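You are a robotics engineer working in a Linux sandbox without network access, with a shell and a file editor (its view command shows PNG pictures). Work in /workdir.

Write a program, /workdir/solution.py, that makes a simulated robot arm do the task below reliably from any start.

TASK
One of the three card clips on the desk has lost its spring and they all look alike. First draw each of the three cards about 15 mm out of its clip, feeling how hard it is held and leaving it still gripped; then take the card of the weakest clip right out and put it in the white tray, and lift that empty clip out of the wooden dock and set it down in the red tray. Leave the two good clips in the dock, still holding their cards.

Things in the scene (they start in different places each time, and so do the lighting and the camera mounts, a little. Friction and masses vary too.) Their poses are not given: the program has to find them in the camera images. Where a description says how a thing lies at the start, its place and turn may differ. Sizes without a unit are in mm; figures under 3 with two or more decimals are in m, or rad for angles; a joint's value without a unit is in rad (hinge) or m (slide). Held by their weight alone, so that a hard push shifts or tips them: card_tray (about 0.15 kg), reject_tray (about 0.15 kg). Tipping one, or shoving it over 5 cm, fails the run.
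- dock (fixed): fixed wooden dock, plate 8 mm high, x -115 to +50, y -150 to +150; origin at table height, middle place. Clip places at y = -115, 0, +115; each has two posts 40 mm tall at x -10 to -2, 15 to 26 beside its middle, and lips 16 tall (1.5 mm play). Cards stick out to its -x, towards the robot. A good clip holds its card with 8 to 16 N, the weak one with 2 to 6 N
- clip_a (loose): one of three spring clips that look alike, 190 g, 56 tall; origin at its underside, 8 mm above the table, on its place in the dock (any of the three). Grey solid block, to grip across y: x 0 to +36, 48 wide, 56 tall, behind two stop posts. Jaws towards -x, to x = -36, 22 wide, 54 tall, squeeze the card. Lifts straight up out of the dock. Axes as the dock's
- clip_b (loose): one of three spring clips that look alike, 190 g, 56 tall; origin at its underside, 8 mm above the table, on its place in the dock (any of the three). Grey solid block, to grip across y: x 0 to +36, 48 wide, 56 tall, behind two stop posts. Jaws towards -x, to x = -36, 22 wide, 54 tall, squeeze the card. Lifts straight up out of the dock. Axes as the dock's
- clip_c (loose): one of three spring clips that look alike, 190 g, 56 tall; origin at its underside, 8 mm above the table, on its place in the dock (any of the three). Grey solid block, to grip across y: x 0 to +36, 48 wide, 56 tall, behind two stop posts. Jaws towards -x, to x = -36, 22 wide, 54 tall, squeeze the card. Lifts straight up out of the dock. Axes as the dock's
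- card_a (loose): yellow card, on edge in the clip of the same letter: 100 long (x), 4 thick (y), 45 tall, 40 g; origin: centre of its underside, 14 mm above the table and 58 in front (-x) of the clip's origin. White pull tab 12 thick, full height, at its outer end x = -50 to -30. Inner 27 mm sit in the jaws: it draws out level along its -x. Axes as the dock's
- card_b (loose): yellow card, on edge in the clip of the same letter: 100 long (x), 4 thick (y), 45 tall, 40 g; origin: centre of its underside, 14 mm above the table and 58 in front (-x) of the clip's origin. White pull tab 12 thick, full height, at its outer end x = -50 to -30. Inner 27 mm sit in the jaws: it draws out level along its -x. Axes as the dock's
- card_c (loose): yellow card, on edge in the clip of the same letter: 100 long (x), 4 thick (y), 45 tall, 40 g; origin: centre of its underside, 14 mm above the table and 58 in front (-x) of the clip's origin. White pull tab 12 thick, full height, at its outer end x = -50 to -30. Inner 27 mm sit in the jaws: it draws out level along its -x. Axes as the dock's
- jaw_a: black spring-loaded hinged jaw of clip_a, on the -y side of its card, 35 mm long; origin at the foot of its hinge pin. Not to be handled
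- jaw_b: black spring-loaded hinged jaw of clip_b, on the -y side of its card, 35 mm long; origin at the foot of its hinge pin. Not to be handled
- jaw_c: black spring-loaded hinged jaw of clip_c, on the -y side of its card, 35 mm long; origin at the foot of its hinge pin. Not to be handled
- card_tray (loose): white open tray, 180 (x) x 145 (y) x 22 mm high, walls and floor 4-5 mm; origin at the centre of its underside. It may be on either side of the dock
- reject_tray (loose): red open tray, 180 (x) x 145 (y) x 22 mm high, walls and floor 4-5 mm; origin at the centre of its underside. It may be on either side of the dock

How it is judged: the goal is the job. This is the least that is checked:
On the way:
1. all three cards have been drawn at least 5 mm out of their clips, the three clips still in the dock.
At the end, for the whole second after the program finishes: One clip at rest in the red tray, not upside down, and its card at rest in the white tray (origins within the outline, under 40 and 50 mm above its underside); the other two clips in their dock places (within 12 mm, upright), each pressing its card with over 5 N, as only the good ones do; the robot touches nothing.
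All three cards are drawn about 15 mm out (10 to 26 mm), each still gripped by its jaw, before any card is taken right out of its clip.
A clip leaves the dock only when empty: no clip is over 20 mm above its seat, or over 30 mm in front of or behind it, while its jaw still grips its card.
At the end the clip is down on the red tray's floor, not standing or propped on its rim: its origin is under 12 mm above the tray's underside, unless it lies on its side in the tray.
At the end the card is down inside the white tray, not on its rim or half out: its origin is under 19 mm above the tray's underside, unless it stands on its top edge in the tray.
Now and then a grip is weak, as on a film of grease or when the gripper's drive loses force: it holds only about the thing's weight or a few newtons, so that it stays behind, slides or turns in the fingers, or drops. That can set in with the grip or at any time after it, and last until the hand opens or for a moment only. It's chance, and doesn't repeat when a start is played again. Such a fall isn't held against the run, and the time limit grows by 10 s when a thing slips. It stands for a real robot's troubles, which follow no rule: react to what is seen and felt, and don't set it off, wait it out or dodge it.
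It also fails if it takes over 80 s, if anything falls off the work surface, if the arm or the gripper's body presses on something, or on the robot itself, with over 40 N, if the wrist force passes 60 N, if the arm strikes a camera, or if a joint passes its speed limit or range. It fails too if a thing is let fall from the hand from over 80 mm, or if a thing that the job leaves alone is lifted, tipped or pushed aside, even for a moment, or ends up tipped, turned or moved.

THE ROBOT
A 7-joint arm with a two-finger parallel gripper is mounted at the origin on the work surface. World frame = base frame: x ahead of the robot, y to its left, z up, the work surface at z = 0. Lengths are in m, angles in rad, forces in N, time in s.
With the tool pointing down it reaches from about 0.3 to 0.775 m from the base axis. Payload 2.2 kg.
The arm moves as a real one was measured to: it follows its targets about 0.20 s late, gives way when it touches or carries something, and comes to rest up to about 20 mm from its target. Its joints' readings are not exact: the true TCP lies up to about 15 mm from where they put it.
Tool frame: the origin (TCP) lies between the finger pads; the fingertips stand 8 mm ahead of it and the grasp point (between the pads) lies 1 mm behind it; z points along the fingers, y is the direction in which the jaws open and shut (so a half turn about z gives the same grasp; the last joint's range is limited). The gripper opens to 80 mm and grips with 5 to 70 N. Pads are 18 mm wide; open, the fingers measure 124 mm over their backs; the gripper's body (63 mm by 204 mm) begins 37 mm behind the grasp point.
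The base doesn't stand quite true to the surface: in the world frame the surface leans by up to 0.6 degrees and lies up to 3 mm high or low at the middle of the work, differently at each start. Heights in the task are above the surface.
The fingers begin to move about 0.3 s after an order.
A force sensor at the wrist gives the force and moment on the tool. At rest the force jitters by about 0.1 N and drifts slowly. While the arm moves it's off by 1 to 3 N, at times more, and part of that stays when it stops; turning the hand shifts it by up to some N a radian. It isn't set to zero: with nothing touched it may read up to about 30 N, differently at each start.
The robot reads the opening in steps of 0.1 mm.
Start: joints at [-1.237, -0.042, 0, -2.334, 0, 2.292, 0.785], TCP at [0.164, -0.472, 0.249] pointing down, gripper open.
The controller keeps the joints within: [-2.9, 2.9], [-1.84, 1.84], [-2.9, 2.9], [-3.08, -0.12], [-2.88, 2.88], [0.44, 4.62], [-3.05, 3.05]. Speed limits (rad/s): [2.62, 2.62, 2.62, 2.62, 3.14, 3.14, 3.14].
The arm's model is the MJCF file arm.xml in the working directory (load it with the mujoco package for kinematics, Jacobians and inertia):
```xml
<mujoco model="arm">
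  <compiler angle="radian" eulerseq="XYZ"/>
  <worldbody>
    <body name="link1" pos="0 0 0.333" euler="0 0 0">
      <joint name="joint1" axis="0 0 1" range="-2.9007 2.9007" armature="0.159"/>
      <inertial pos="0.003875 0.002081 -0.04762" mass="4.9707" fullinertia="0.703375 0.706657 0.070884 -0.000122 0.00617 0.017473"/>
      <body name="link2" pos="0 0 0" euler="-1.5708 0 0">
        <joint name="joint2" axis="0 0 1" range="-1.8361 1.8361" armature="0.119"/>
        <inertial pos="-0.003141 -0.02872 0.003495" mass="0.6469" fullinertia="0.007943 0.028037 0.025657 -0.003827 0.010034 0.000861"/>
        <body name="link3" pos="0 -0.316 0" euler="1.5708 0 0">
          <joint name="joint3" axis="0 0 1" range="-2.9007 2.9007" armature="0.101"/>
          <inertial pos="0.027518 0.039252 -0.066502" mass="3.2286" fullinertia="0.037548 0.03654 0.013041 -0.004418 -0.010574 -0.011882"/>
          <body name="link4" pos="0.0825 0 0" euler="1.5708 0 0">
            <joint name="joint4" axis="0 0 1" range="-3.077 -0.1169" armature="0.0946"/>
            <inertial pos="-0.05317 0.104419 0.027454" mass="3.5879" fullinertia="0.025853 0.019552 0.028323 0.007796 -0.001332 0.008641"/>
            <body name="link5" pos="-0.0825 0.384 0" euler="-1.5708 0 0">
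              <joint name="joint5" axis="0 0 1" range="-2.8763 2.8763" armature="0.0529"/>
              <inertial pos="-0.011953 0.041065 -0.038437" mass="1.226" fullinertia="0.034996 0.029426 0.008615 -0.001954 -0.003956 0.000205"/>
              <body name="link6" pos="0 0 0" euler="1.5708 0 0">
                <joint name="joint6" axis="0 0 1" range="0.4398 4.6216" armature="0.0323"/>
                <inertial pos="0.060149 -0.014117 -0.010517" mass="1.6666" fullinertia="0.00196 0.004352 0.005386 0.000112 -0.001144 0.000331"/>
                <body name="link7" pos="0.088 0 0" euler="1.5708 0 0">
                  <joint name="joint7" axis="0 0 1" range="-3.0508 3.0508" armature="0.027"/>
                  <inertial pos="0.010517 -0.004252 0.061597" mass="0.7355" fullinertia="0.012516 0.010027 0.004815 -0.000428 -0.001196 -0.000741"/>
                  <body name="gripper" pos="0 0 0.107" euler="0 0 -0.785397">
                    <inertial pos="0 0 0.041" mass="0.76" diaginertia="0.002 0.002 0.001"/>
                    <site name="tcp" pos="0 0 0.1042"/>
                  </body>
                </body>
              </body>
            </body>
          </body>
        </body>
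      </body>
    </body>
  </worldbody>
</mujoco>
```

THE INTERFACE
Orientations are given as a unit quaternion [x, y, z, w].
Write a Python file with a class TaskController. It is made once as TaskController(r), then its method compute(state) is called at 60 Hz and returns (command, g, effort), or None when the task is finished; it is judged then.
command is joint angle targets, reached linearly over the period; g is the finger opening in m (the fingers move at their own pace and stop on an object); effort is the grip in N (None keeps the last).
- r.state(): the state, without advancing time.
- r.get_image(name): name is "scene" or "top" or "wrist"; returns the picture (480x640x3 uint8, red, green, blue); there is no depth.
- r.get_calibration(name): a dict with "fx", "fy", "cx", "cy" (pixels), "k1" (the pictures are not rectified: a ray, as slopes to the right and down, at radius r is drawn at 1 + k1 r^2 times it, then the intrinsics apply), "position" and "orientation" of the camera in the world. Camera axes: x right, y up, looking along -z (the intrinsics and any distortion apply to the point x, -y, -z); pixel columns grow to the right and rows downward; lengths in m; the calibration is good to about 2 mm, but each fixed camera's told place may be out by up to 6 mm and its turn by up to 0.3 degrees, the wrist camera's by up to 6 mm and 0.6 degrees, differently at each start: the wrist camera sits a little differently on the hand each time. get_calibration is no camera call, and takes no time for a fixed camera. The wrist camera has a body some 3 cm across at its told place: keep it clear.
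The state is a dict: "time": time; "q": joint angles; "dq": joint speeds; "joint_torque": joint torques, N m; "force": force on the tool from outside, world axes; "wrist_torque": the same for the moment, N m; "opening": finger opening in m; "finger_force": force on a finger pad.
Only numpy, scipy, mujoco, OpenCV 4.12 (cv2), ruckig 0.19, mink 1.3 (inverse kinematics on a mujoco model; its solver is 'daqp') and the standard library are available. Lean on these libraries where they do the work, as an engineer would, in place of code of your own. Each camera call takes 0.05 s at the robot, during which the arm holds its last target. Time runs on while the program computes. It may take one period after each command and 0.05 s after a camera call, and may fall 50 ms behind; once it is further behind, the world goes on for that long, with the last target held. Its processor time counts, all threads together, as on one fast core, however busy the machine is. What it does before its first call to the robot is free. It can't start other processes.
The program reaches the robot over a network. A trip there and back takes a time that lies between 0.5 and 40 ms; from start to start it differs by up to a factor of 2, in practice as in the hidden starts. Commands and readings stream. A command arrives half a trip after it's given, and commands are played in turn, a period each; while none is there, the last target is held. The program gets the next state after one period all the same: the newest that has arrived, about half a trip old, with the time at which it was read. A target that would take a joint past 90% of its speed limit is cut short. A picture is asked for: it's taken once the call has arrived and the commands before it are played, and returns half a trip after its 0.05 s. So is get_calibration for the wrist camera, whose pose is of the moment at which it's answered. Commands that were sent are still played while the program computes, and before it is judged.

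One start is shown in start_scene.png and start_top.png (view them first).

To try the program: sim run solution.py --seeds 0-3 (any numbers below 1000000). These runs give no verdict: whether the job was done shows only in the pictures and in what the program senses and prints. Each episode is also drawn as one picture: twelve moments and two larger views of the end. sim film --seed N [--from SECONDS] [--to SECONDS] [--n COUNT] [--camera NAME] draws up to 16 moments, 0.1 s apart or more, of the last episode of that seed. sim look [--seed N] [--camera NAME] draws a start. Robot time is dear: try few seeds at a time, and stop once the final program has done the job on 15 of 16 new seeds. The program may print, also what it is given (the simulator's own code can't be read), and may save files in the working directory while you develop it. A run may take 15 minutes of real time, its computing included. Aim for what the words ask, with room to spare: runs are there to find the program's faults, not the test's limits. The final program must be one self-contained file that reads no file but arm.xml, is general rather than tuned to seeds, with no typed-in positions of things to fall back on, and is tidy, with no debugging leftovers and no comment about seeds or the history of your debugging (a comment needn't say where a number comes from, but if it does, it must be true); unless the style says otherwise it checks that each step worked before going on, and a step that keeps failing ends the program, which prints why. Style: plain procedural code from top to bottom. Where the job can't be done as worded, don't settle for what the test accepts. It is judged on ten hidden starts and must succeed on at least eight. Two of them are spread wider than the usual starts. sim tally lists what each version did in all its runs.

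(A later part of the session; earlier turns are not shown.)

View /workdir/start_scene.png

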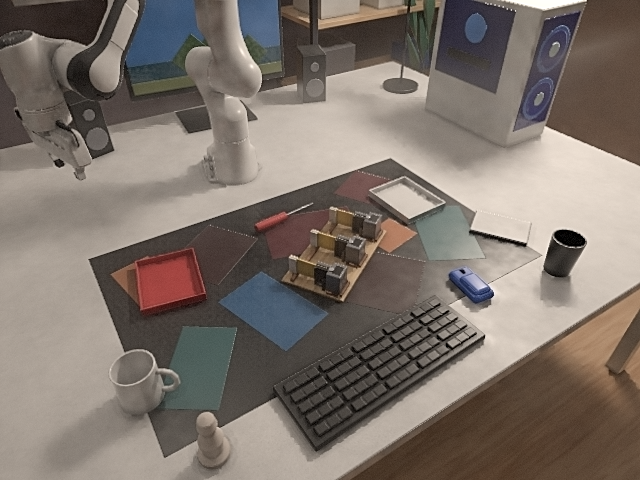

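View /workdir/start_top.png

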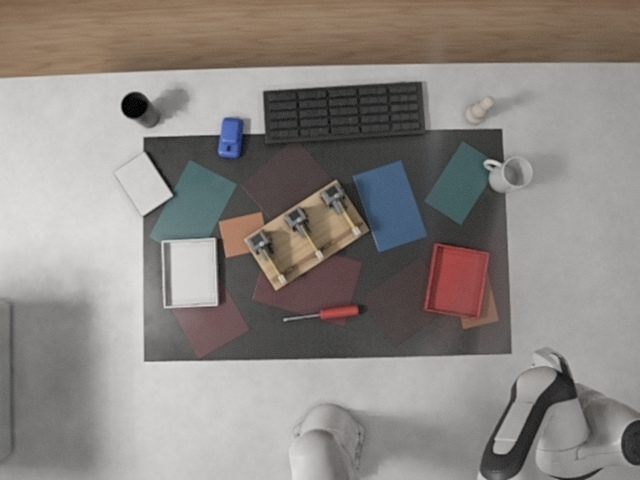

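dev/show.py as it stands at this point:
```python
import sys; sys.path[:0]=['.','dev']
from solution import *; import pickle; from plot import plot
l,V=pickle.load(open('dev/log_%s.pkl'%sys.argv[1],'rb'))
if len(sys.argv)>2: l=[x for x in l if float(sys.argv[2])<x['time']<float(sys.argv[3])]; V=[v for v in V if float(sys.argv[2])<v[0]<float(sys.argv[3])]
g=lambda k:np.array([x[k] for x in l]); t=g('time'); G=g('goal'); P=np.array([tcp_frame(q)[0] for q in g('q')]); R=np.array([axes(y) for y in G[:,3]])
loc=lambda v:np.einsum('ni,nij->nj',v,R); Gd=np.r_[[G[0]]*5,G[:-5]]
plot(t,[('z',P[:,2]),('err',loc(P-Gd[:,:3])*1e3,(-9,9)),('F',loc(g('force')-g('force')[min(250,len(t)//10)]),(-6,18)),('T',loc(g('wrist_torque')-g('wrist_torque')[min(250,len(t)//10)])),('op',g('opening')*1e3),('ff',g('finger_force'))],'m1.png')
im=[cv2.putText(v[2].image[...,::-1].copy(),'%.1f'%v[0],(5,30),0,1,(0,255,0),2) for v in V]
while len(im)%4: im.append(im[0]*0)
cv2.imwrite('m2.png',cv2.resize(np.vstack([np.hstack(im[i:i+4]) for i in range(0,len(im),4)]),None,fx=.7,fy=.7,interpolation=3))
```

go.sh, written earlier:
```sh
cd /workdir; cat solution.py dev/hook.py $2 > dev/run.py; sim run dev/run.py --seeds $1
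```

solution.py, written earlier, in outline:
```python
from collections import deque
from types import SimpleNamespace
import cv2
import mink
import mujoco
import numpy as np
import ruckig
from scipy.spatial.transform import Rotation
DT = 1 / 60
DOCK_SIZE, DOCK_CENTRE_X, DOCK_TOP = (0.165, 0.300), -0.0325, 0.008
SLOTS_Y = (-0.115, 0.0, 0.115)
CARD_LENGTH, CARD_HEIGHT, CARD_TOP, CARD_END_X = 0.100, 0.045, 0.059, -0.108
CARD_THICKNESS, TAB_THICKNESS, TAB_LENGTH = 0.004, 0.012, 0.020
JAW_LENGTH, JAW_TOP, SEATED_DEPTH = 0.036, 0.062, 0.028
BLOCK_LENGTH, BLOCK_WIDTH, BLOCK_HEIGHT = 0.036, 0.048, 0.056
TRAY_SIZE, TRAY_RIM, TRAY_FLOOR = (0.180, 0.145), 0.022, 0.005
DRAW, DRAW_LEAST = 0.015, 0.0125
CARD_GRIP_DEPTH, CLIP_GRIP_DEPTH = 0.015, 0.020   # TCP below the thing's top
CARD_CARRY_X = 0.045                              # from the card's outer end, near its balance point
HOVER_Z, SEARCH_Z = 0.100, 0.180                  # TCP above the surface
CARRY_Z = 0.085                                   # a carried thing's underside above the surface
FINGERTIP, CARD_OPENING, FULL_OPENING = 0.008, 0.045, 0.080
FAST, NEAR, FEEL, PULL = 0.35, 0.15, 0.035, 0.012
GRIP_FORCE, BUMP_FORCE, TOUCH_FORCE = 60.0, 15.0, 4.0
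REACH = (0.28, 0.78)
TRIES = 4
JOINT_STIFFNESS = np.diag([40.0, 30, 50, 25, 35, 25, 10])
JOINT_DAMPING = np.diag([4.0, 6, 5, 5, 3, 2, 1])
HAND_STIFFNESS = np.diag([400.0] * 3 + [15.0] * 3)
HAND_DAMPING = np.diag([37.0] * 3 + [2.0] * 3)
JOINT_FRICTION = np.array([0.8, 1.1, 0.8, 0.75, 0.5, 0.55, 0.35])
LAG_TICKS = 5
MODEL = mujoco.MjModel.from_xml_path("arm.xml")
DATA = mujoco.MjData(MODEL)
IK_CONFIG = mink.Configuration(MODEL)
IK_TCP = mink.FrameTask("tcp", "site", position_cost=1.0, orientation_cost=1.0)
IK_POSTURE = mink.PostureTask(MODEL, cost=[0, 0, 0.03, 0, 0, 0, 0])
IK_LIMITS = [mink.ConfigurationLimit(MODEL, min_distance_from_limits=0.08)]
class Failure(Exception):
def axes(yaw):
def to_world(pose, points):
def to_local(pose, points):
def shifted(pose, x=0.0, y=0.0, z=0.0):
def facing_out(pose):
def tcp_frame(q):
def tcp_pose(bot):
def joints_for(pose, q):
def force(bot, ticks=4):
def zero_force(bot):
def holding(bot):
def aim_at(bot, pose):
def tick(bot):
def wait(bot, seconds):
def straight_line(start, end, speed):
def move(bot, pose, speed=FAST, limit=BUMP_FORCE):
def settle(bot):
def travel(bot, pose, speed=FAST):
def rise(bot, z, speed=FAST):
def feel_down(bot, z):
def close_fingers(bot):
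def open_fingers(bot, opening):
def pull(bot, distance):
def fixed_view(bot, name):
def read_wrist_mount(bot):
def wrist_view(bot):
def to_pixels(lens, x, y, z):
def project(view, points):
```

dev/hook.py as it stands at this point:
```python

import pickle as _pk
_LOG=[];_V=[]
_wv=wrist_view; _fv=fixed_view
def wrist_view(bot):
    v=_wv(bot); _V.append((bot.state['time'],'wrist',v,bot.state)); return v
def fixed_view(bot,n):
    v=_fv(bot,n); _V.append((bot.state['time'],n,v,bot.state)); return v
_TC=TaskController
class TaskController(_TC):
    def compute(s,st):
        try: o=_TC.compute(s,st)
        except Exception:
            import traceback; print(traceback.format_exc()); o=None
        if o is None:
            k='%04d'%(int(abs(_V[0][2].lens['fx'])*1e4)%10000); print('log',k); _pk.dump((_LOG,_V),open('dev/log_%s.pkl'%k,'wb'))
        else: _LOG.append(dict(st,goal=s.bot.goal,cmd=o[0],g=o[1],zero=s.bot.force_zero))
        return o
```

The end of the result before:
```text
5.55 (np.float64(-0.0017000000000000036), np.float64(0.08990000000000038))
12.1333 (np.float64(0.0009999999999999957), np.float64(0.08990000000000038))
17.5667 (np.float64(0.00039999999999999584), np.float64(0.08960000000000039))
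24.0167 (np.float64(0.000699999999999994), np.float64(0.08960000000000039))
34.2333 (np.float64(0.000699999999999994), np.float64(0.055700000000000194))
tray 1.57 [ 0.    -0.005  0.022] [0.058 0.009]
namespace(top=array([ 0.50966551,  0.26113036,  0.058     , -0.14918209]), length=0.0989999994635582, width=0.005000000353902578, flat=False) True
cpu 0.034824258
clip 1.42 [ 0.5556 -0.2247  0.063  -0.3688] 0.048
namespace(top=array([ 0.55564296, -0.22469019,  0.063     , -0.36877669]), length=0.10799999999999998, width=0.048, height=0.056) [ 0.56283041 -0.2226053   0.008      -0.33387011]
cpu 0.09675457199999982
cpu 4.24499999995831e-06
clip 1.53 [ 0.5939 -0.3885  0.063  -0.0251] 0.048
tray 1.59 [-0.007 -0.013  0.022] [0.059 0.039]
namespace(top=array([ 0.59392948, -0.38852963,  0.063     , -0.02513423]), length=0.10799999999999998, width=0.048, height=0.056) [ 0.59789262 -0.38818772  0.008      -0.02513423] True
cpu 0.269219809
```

```bash
cd /workdir; bash dev/go.sh 1-3
```

```text
seed 1: ran (48.36 s, 0.93 s of it while the program computed)
  peaks (forces smoothed over 0.04 s; joint_speed as a share of its limit): {'wrist_N': 9.17, 'joint_speed': 0.35}
  printed:
    held [0.0037 0.0905]
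    Card 1: 14.2 mm out, dragging 7.4 N.
    held [0.0007 0.0899]
    Card 2: 14.2 mm out, dragging 6.3 N.
    held [0.0007 0.0896]
    Card 3: 14.6 mm out, dragging 1.0 N.
    out [0.0004 0.0605] [0.0004 0.0557]
    lifted [0.0004 0.056 ] 59.97920751571655
    touch [-0.0001  0.0005 -0.0008 -0.0007]
    loose namespace(top=array([0.40016091, 0.2553166 , 0.05626419, 0.10401726]), length=0.09999999403953552, width=0.004000000189989805, flat=False)
    tray 1.71 [0.003 0.    0.022] [0.056 0.002]
    clip 1.46 [0.5762 0.0257 0.0613 0.0628] 0.048
    touch [ 0.0002 -0.0005 -0.0088  0.0008]
    clip 1.31 [ 0.5627 -0.3925  0.0613 -0.0515] 0.048
    tray 1.62 [-0.007 -0.012  0.022] [0.063 0.038]
    Done: the weak clip is in the red tray and its card in the white tray.
    log 0282
seed 2: ran (38.71 s, 0.52 s of it while the program computed)
  peaks (forces smoothed over 0.04 s; joint_speed as a share of its limit): {'wrist_N': 8.21, 'joint_speed': 0.41}
  printed:
    held [0.001  0.0911]
    Card 1: 15.0 mm out, dragging 5.7 N.
    held [-0.0002  0.0896]
    Card 2: 14.6 mm out, dragging 5.5 N.
    held [0.0019 0.0923]
    Card 3: 14.2 mm out, dragging 0.7 N.
    out [-0.0017  0.053 ] [-0.0017  0.0527]
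    lifted [-0.0017  0.0512] 59.90921437740326
    touch [ 0.0001  0.0004 -0.0016  0.0005]
    loose None
    loose None
    loose None
    loose None
    Stopped: the card cannot be found
    log 0282
seed 3: ran (7.46 s, 0.36 s of it while the program computed)
  peaks (forces smoothed over 0.04 s; joint_speed as a share of its limit): {'wrist_N': 1.7, 'joint_speed': 0.37}
  printed:
    Stopped: a card cannot be seen in its clip
    log 0282
seed 1 drawn, picture: /workdir/pics/film_6_1.png
seed 2 drawn, picture: /workdir/pics/film_6_2.png
seed 3 drawn, picture: /workdir/pics/film_6_3.png
3 run
```

```bash
cd /workdir; sed -i "s/abs(_V\[0\]\[2\].lens\['fx'\])\*1e4/abs(_V[0][2].position[0])*1e7/" dev/hook.py; cp dev/log_0282.pkl dev/log_s3.pkl; python dev/show.py s3
```

View /workdir/m2.png

View /workdir/pics/film_6_2.png

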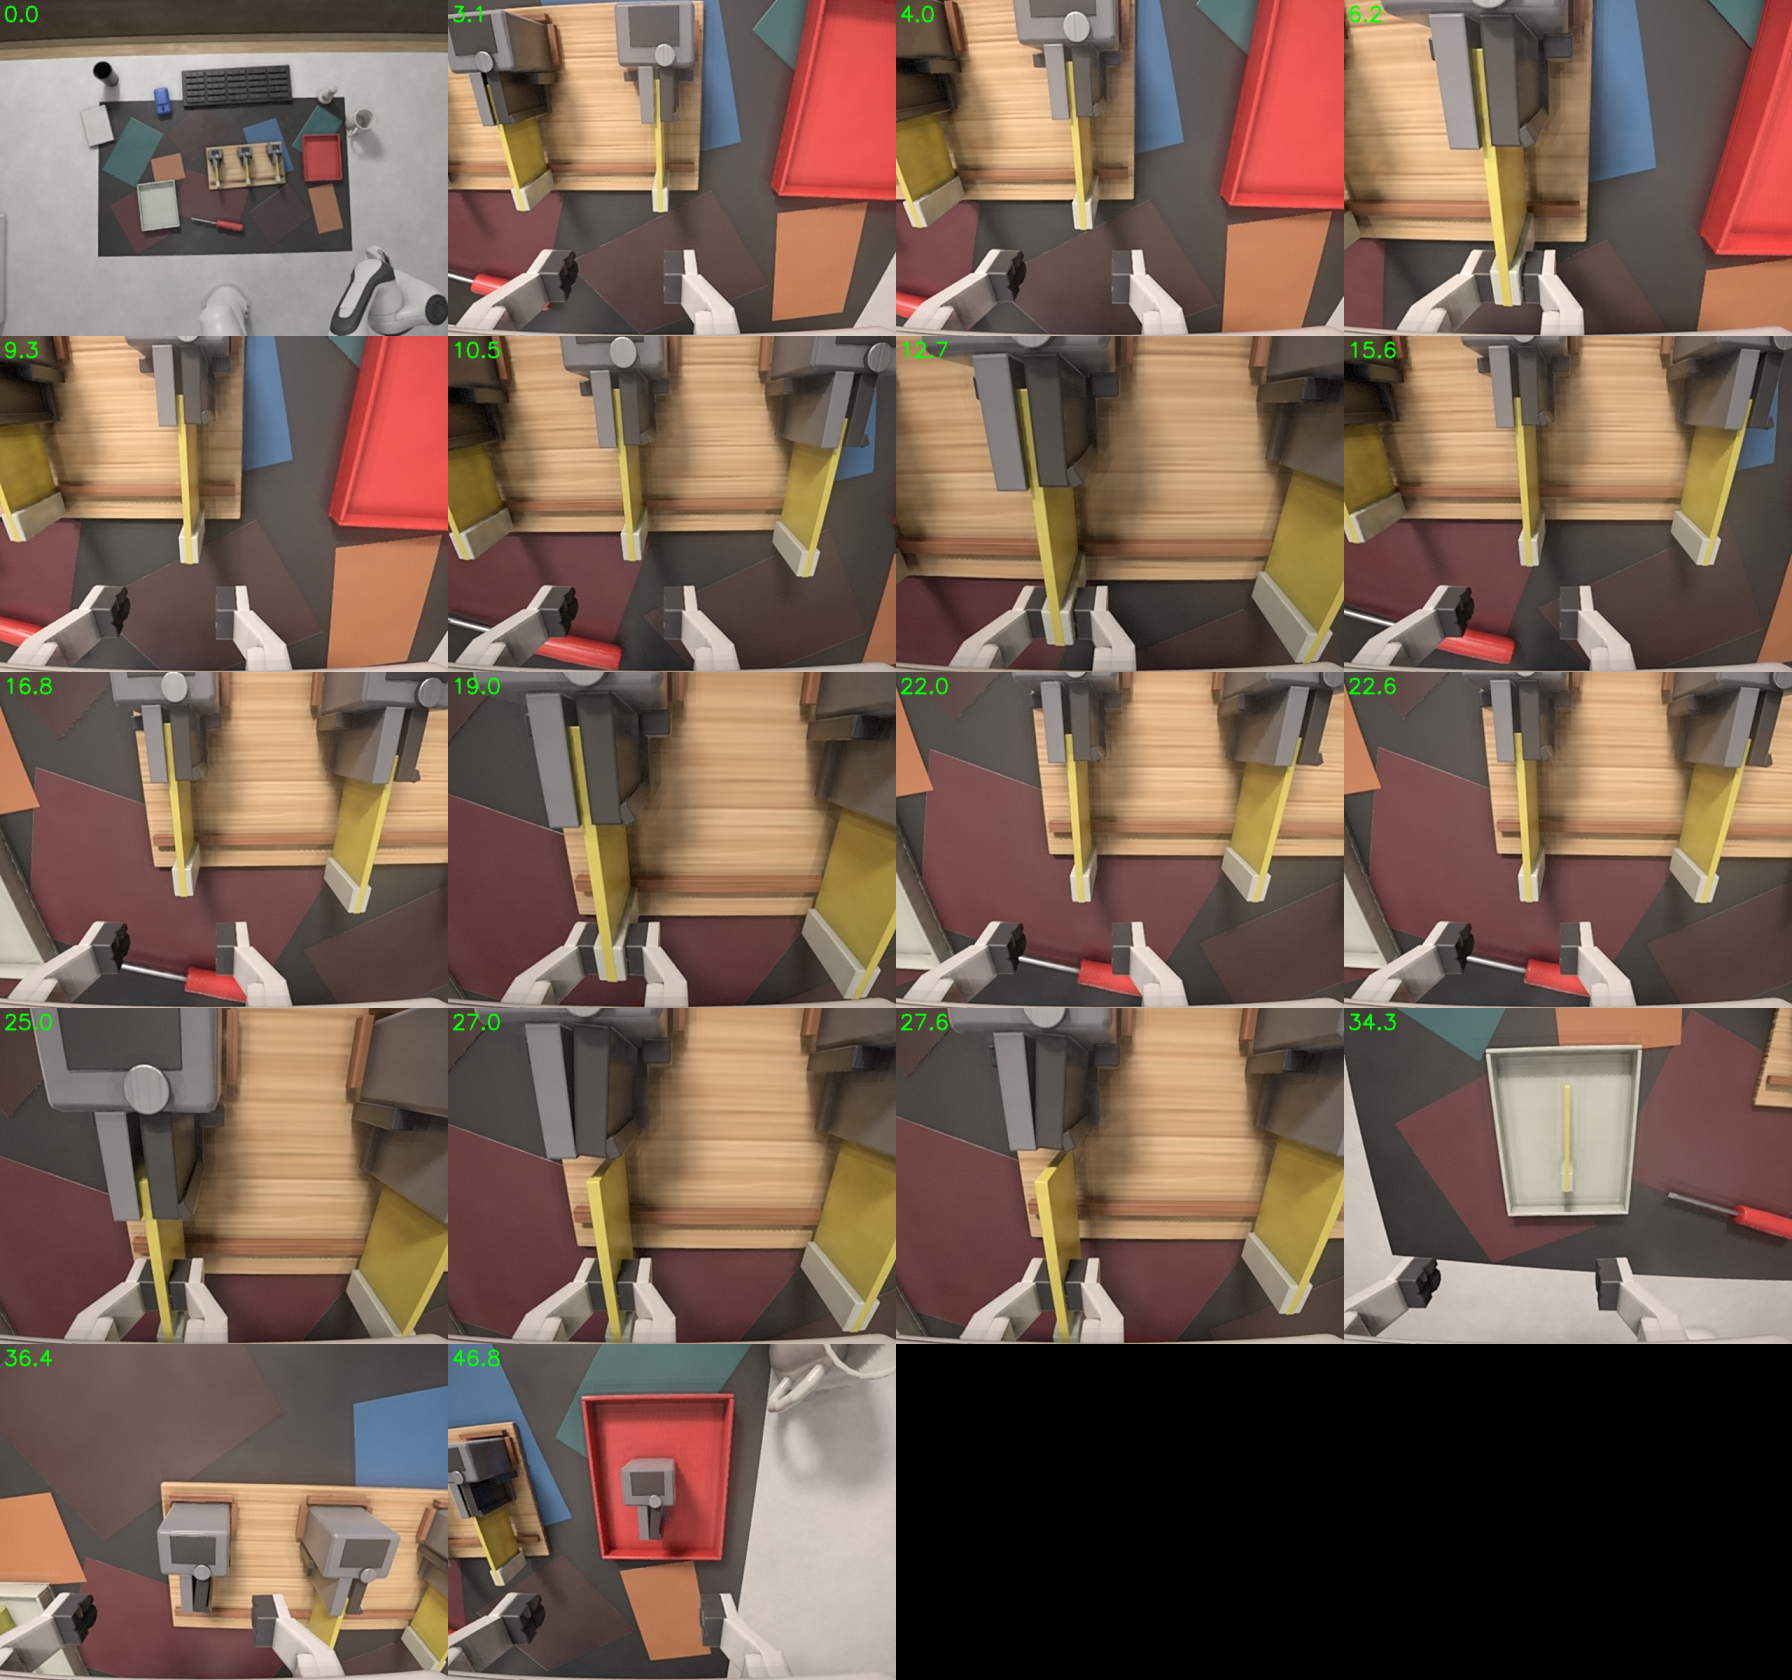

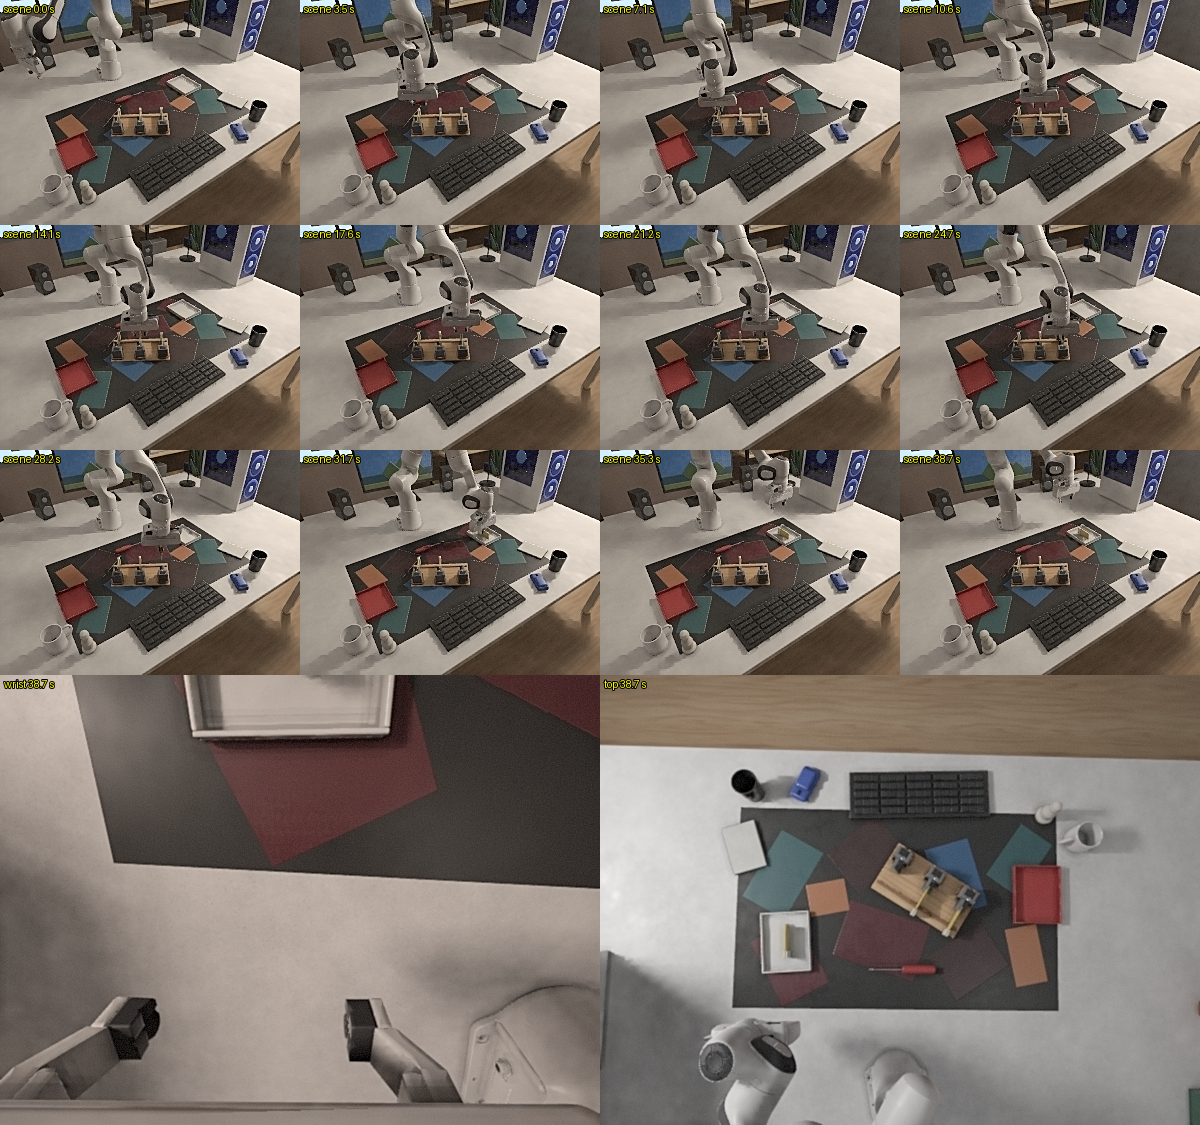

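```bash
cd /workdir; mv dev/log_s3.pkl dev/log_s1.pkl; rm dev/log_0282.pkl; bash dev/go.sh 2-3
```

```text
seed 2: ran (49.03 s, 0.43 s of it while the program computed)
  peaks (forces smoothed over 0.04 s; joint_speed as a share of its limit): {'wrist_N': 9.04, 'joint_speed': 0.41}
  printed:
    held [0.0016 0.0926]
    The card is only 11 mm out; gripping it again.
    held [-0.0005  0.0908]
    Card 1: 15.4 mm out, dragging 5.9 N.
    held [0.001  0.0611]
    The card is only 9 mm out; gripping it again.
    held [-0.0017  0.0896]
    Card 2: 15.8 mm out, dragging 6.0 N.
    held [0.0013 0.0599]
    Card 3: 15.4 mm out, dragging 0.6 N.
    out [-0.0011  0.0542] [-0.0011  0.0536]
    lifted [-0.0011  0.0539] 59.984487891197205
    touch [ 0.0006  0.0008 -0.0015  0.0006]
    loose None
    loose None
    loose None
    loose None
    Stopped: the card cannot be found
    log 8936
seed 3: ran (7.52 s, 0.42 s of it while the program computed)
  peaks (forces smoothed over 0.04 s; joint_speed as a share of its limit): {'wrist_N': 1.7, 'joint_speed': 0.37}
  printed:
    Stopped: a card cannot be seen in its clip
    log 0843
seed 2 drawn, picture: /workdir/pics/film_8_2.png
seed 3 drawn, picture: /workdir/pics/film_8_3.png
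2 run
```

```bash
cd /workdir; mv dev/log_8936.pkl dev/log_s2.pkl; mv dev/log_0843.pkl dev/log_s3.pkl; python dev/show.py s3; cp m2.png m3.png; python dev/show.py s2
```

View /workdir/m2.png

View /workdir/m3.png

View /workdir/m1.png

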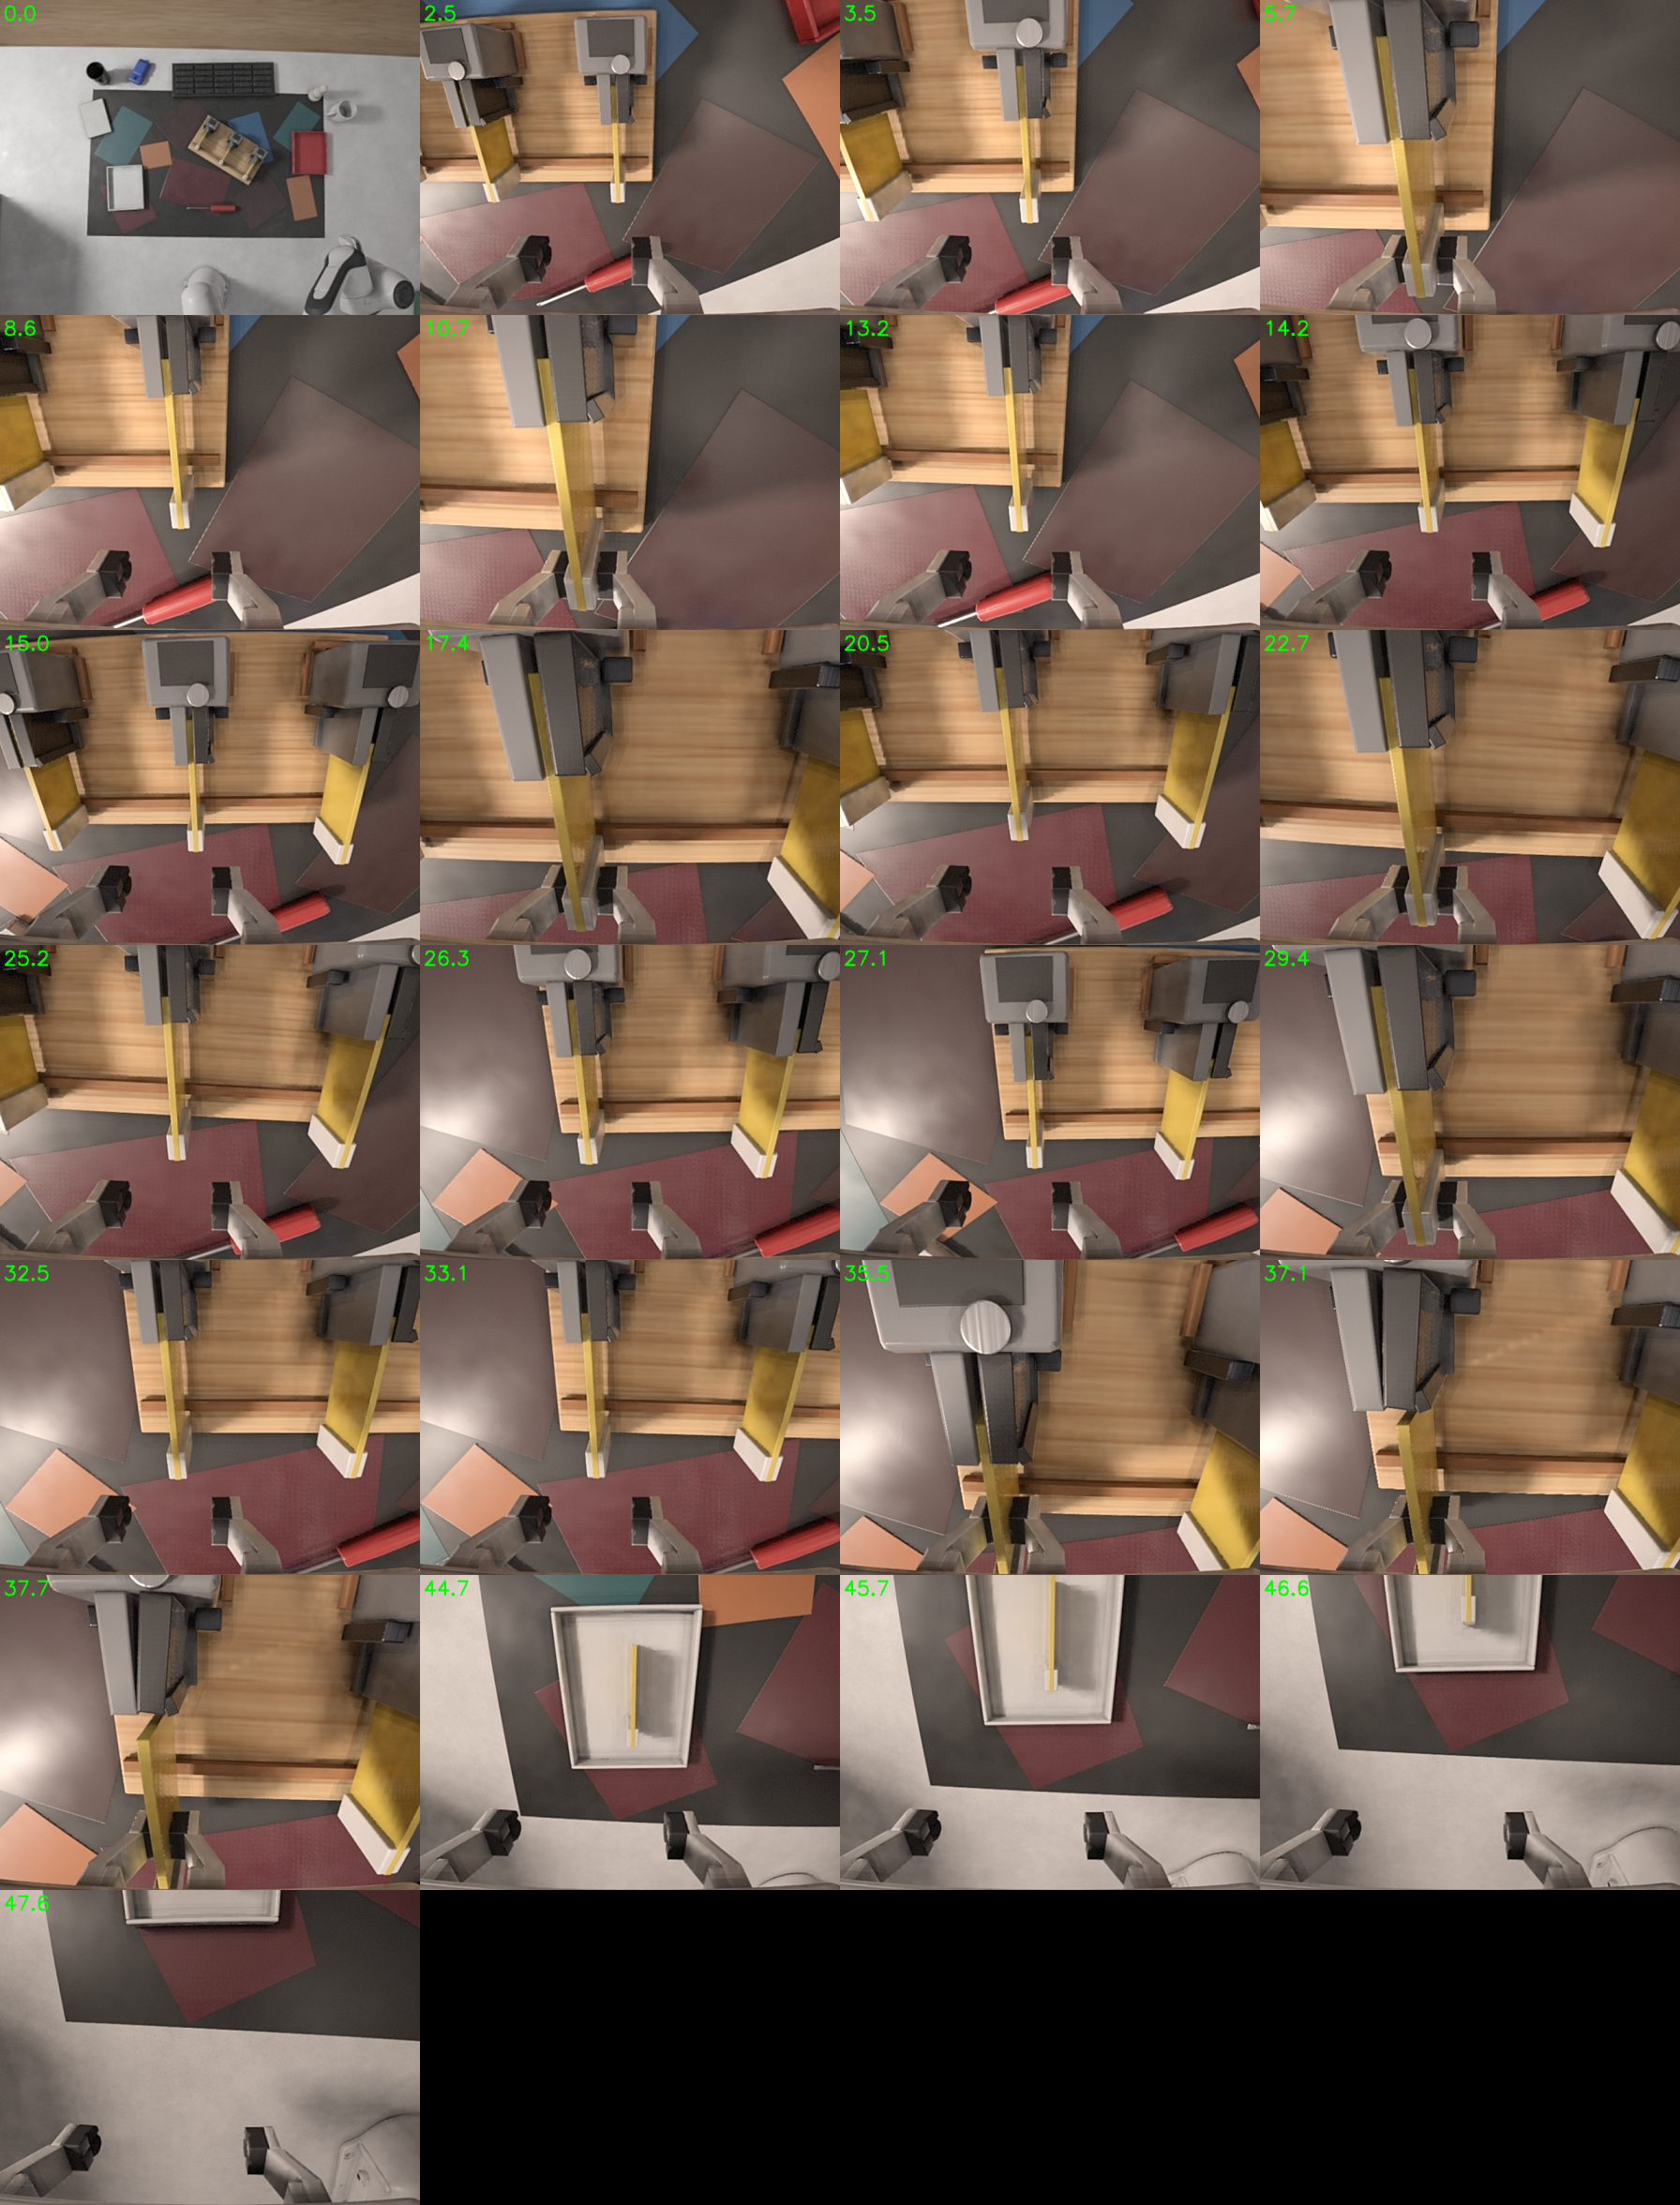

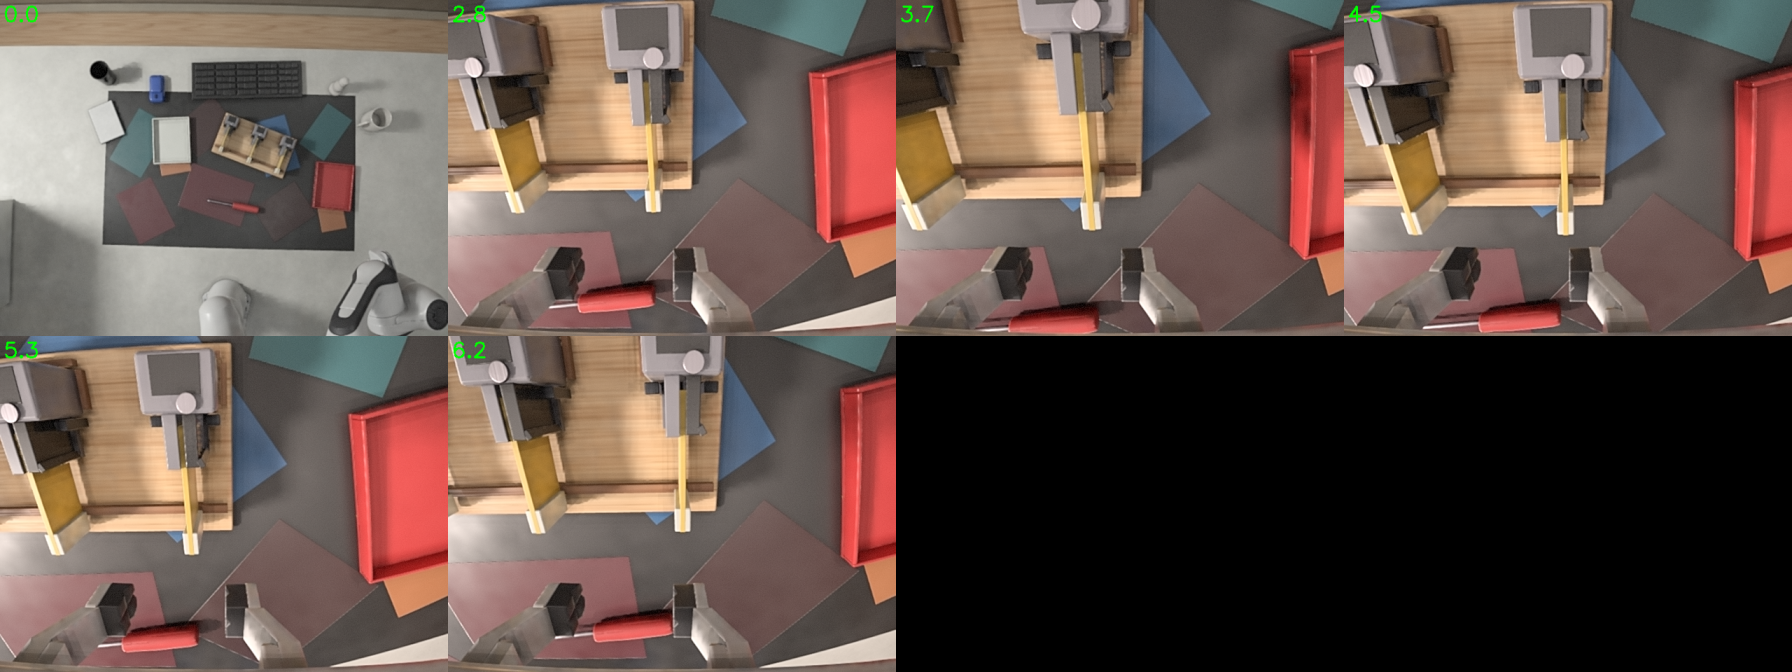

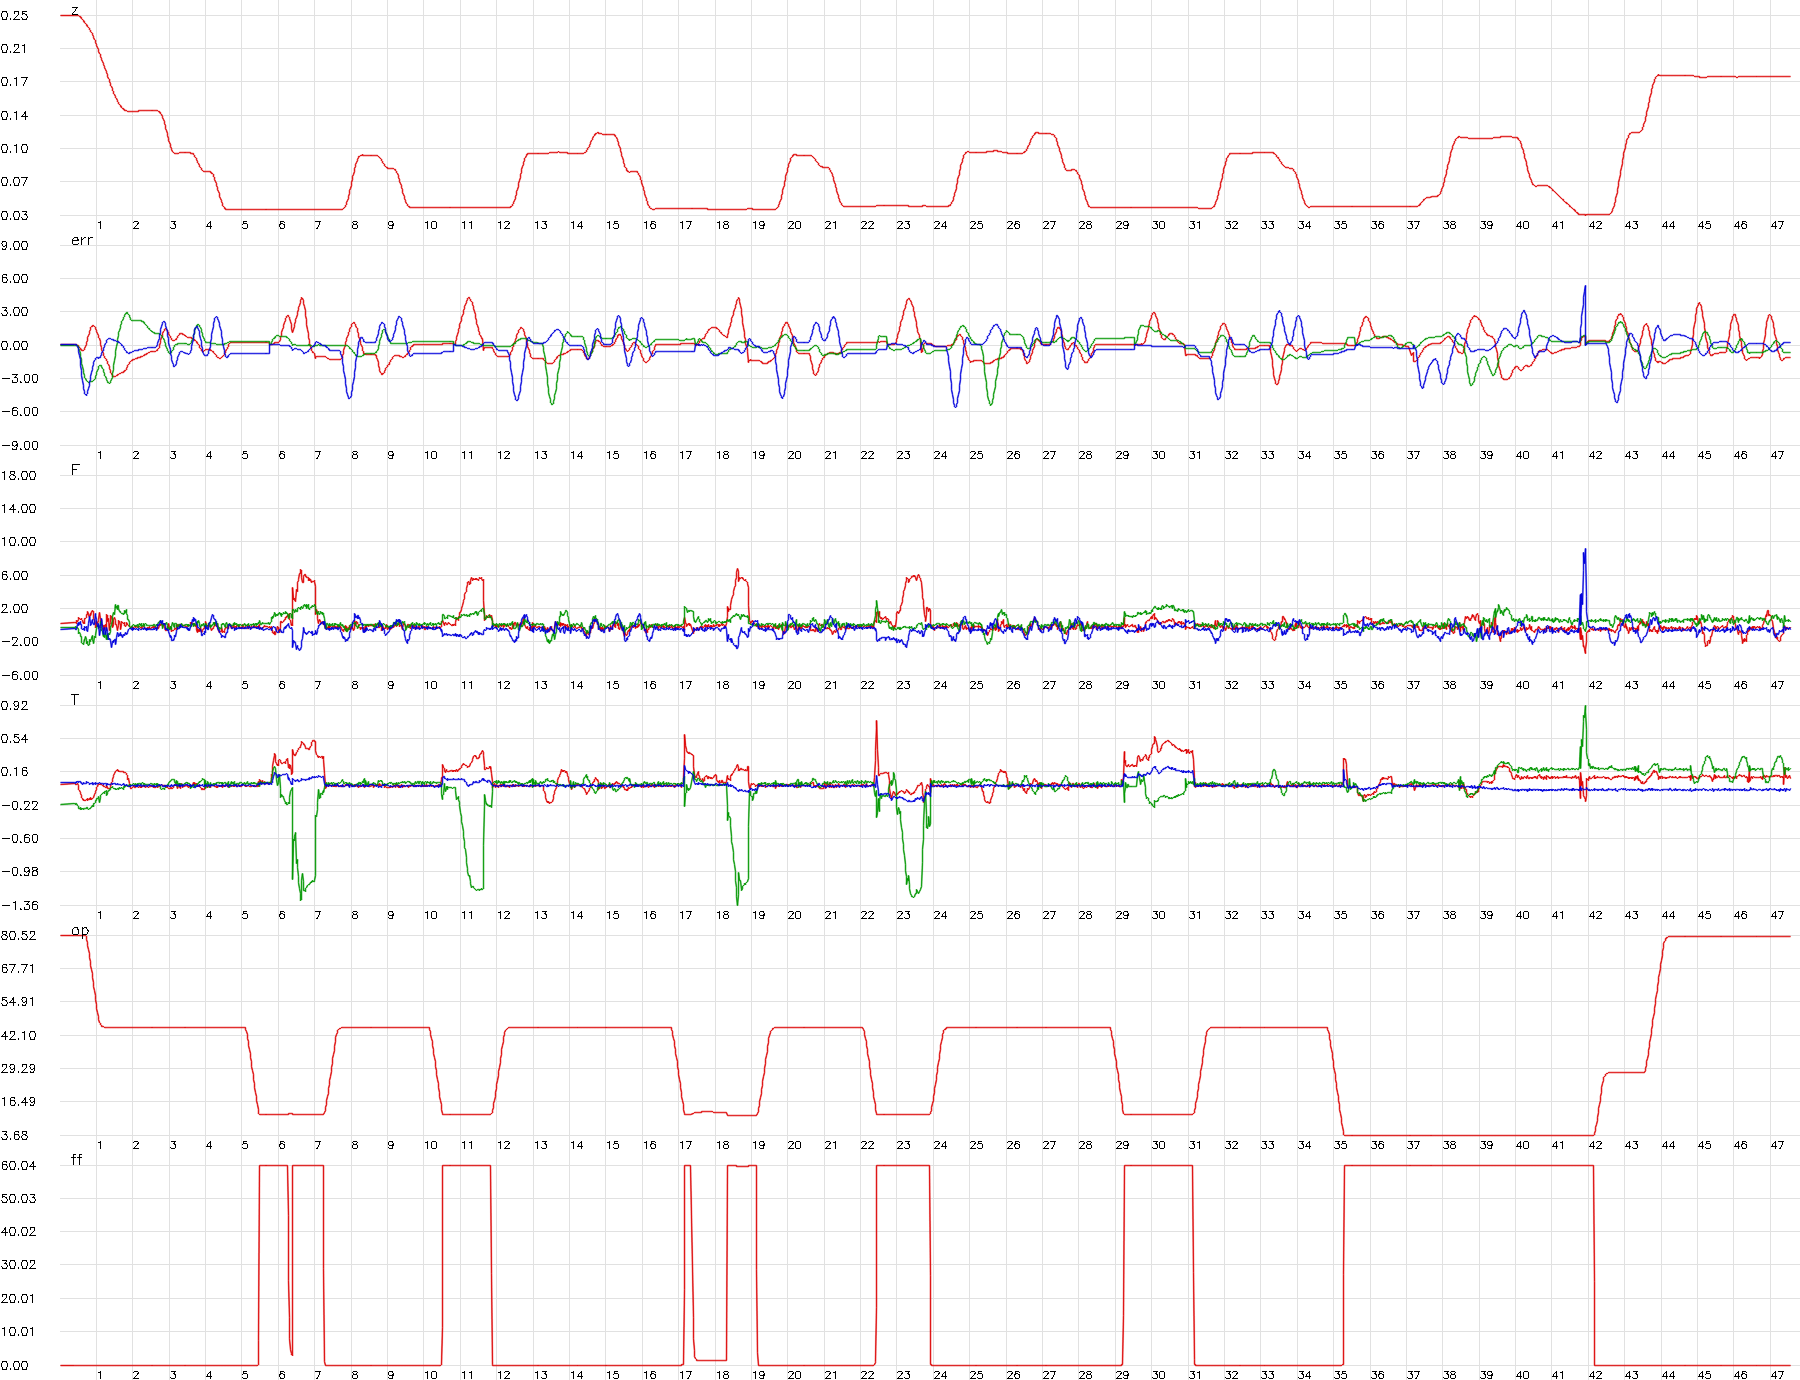

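```bash
cd /workdir; cat > dev/a6.py <<'E'
import sys; sys.path[:0]=['.','dev']
from solution import *; import pickle
rows=[]
ims=[pickle.load(open('dev/p1.pkl','rb'))[1][8][0]]+[pickle.load(open(f'dev/log_s{k}.pkl','rb'))[1][2][2].image for k in (1,2,3)]
for im in ims:
    c=im[40:360,230:340].astype('f4'); h=cv2.cvtColor(c/255,cv2.COLOR_RGB2HSV); R,G,B=np.moveaxis(c,-1,0)
    cm=lambda x,lo,hi:cv2.applyColorMap(np.uint8(np.clip((x-lo)/(hi-lo),0,1)*255),cv2.COLORMAP_JET)
    rows.append(np.hstack([np.uint8(c[...,::-1]),cm(h[...,0],20,60),cm(h[...,1],0,.8),cm((G-B-(R-G))/(G+30),-.1,.5)]))
cv2.imwrite('m1.png',cv2.resize(np.vstack([np.hstack(rows[:2]),np.hstack(rows[2:])]),None,fx=2.2,fy=2.2,interpolation=0))
E
python dev/a6.py
```

View /workdir/m1.png

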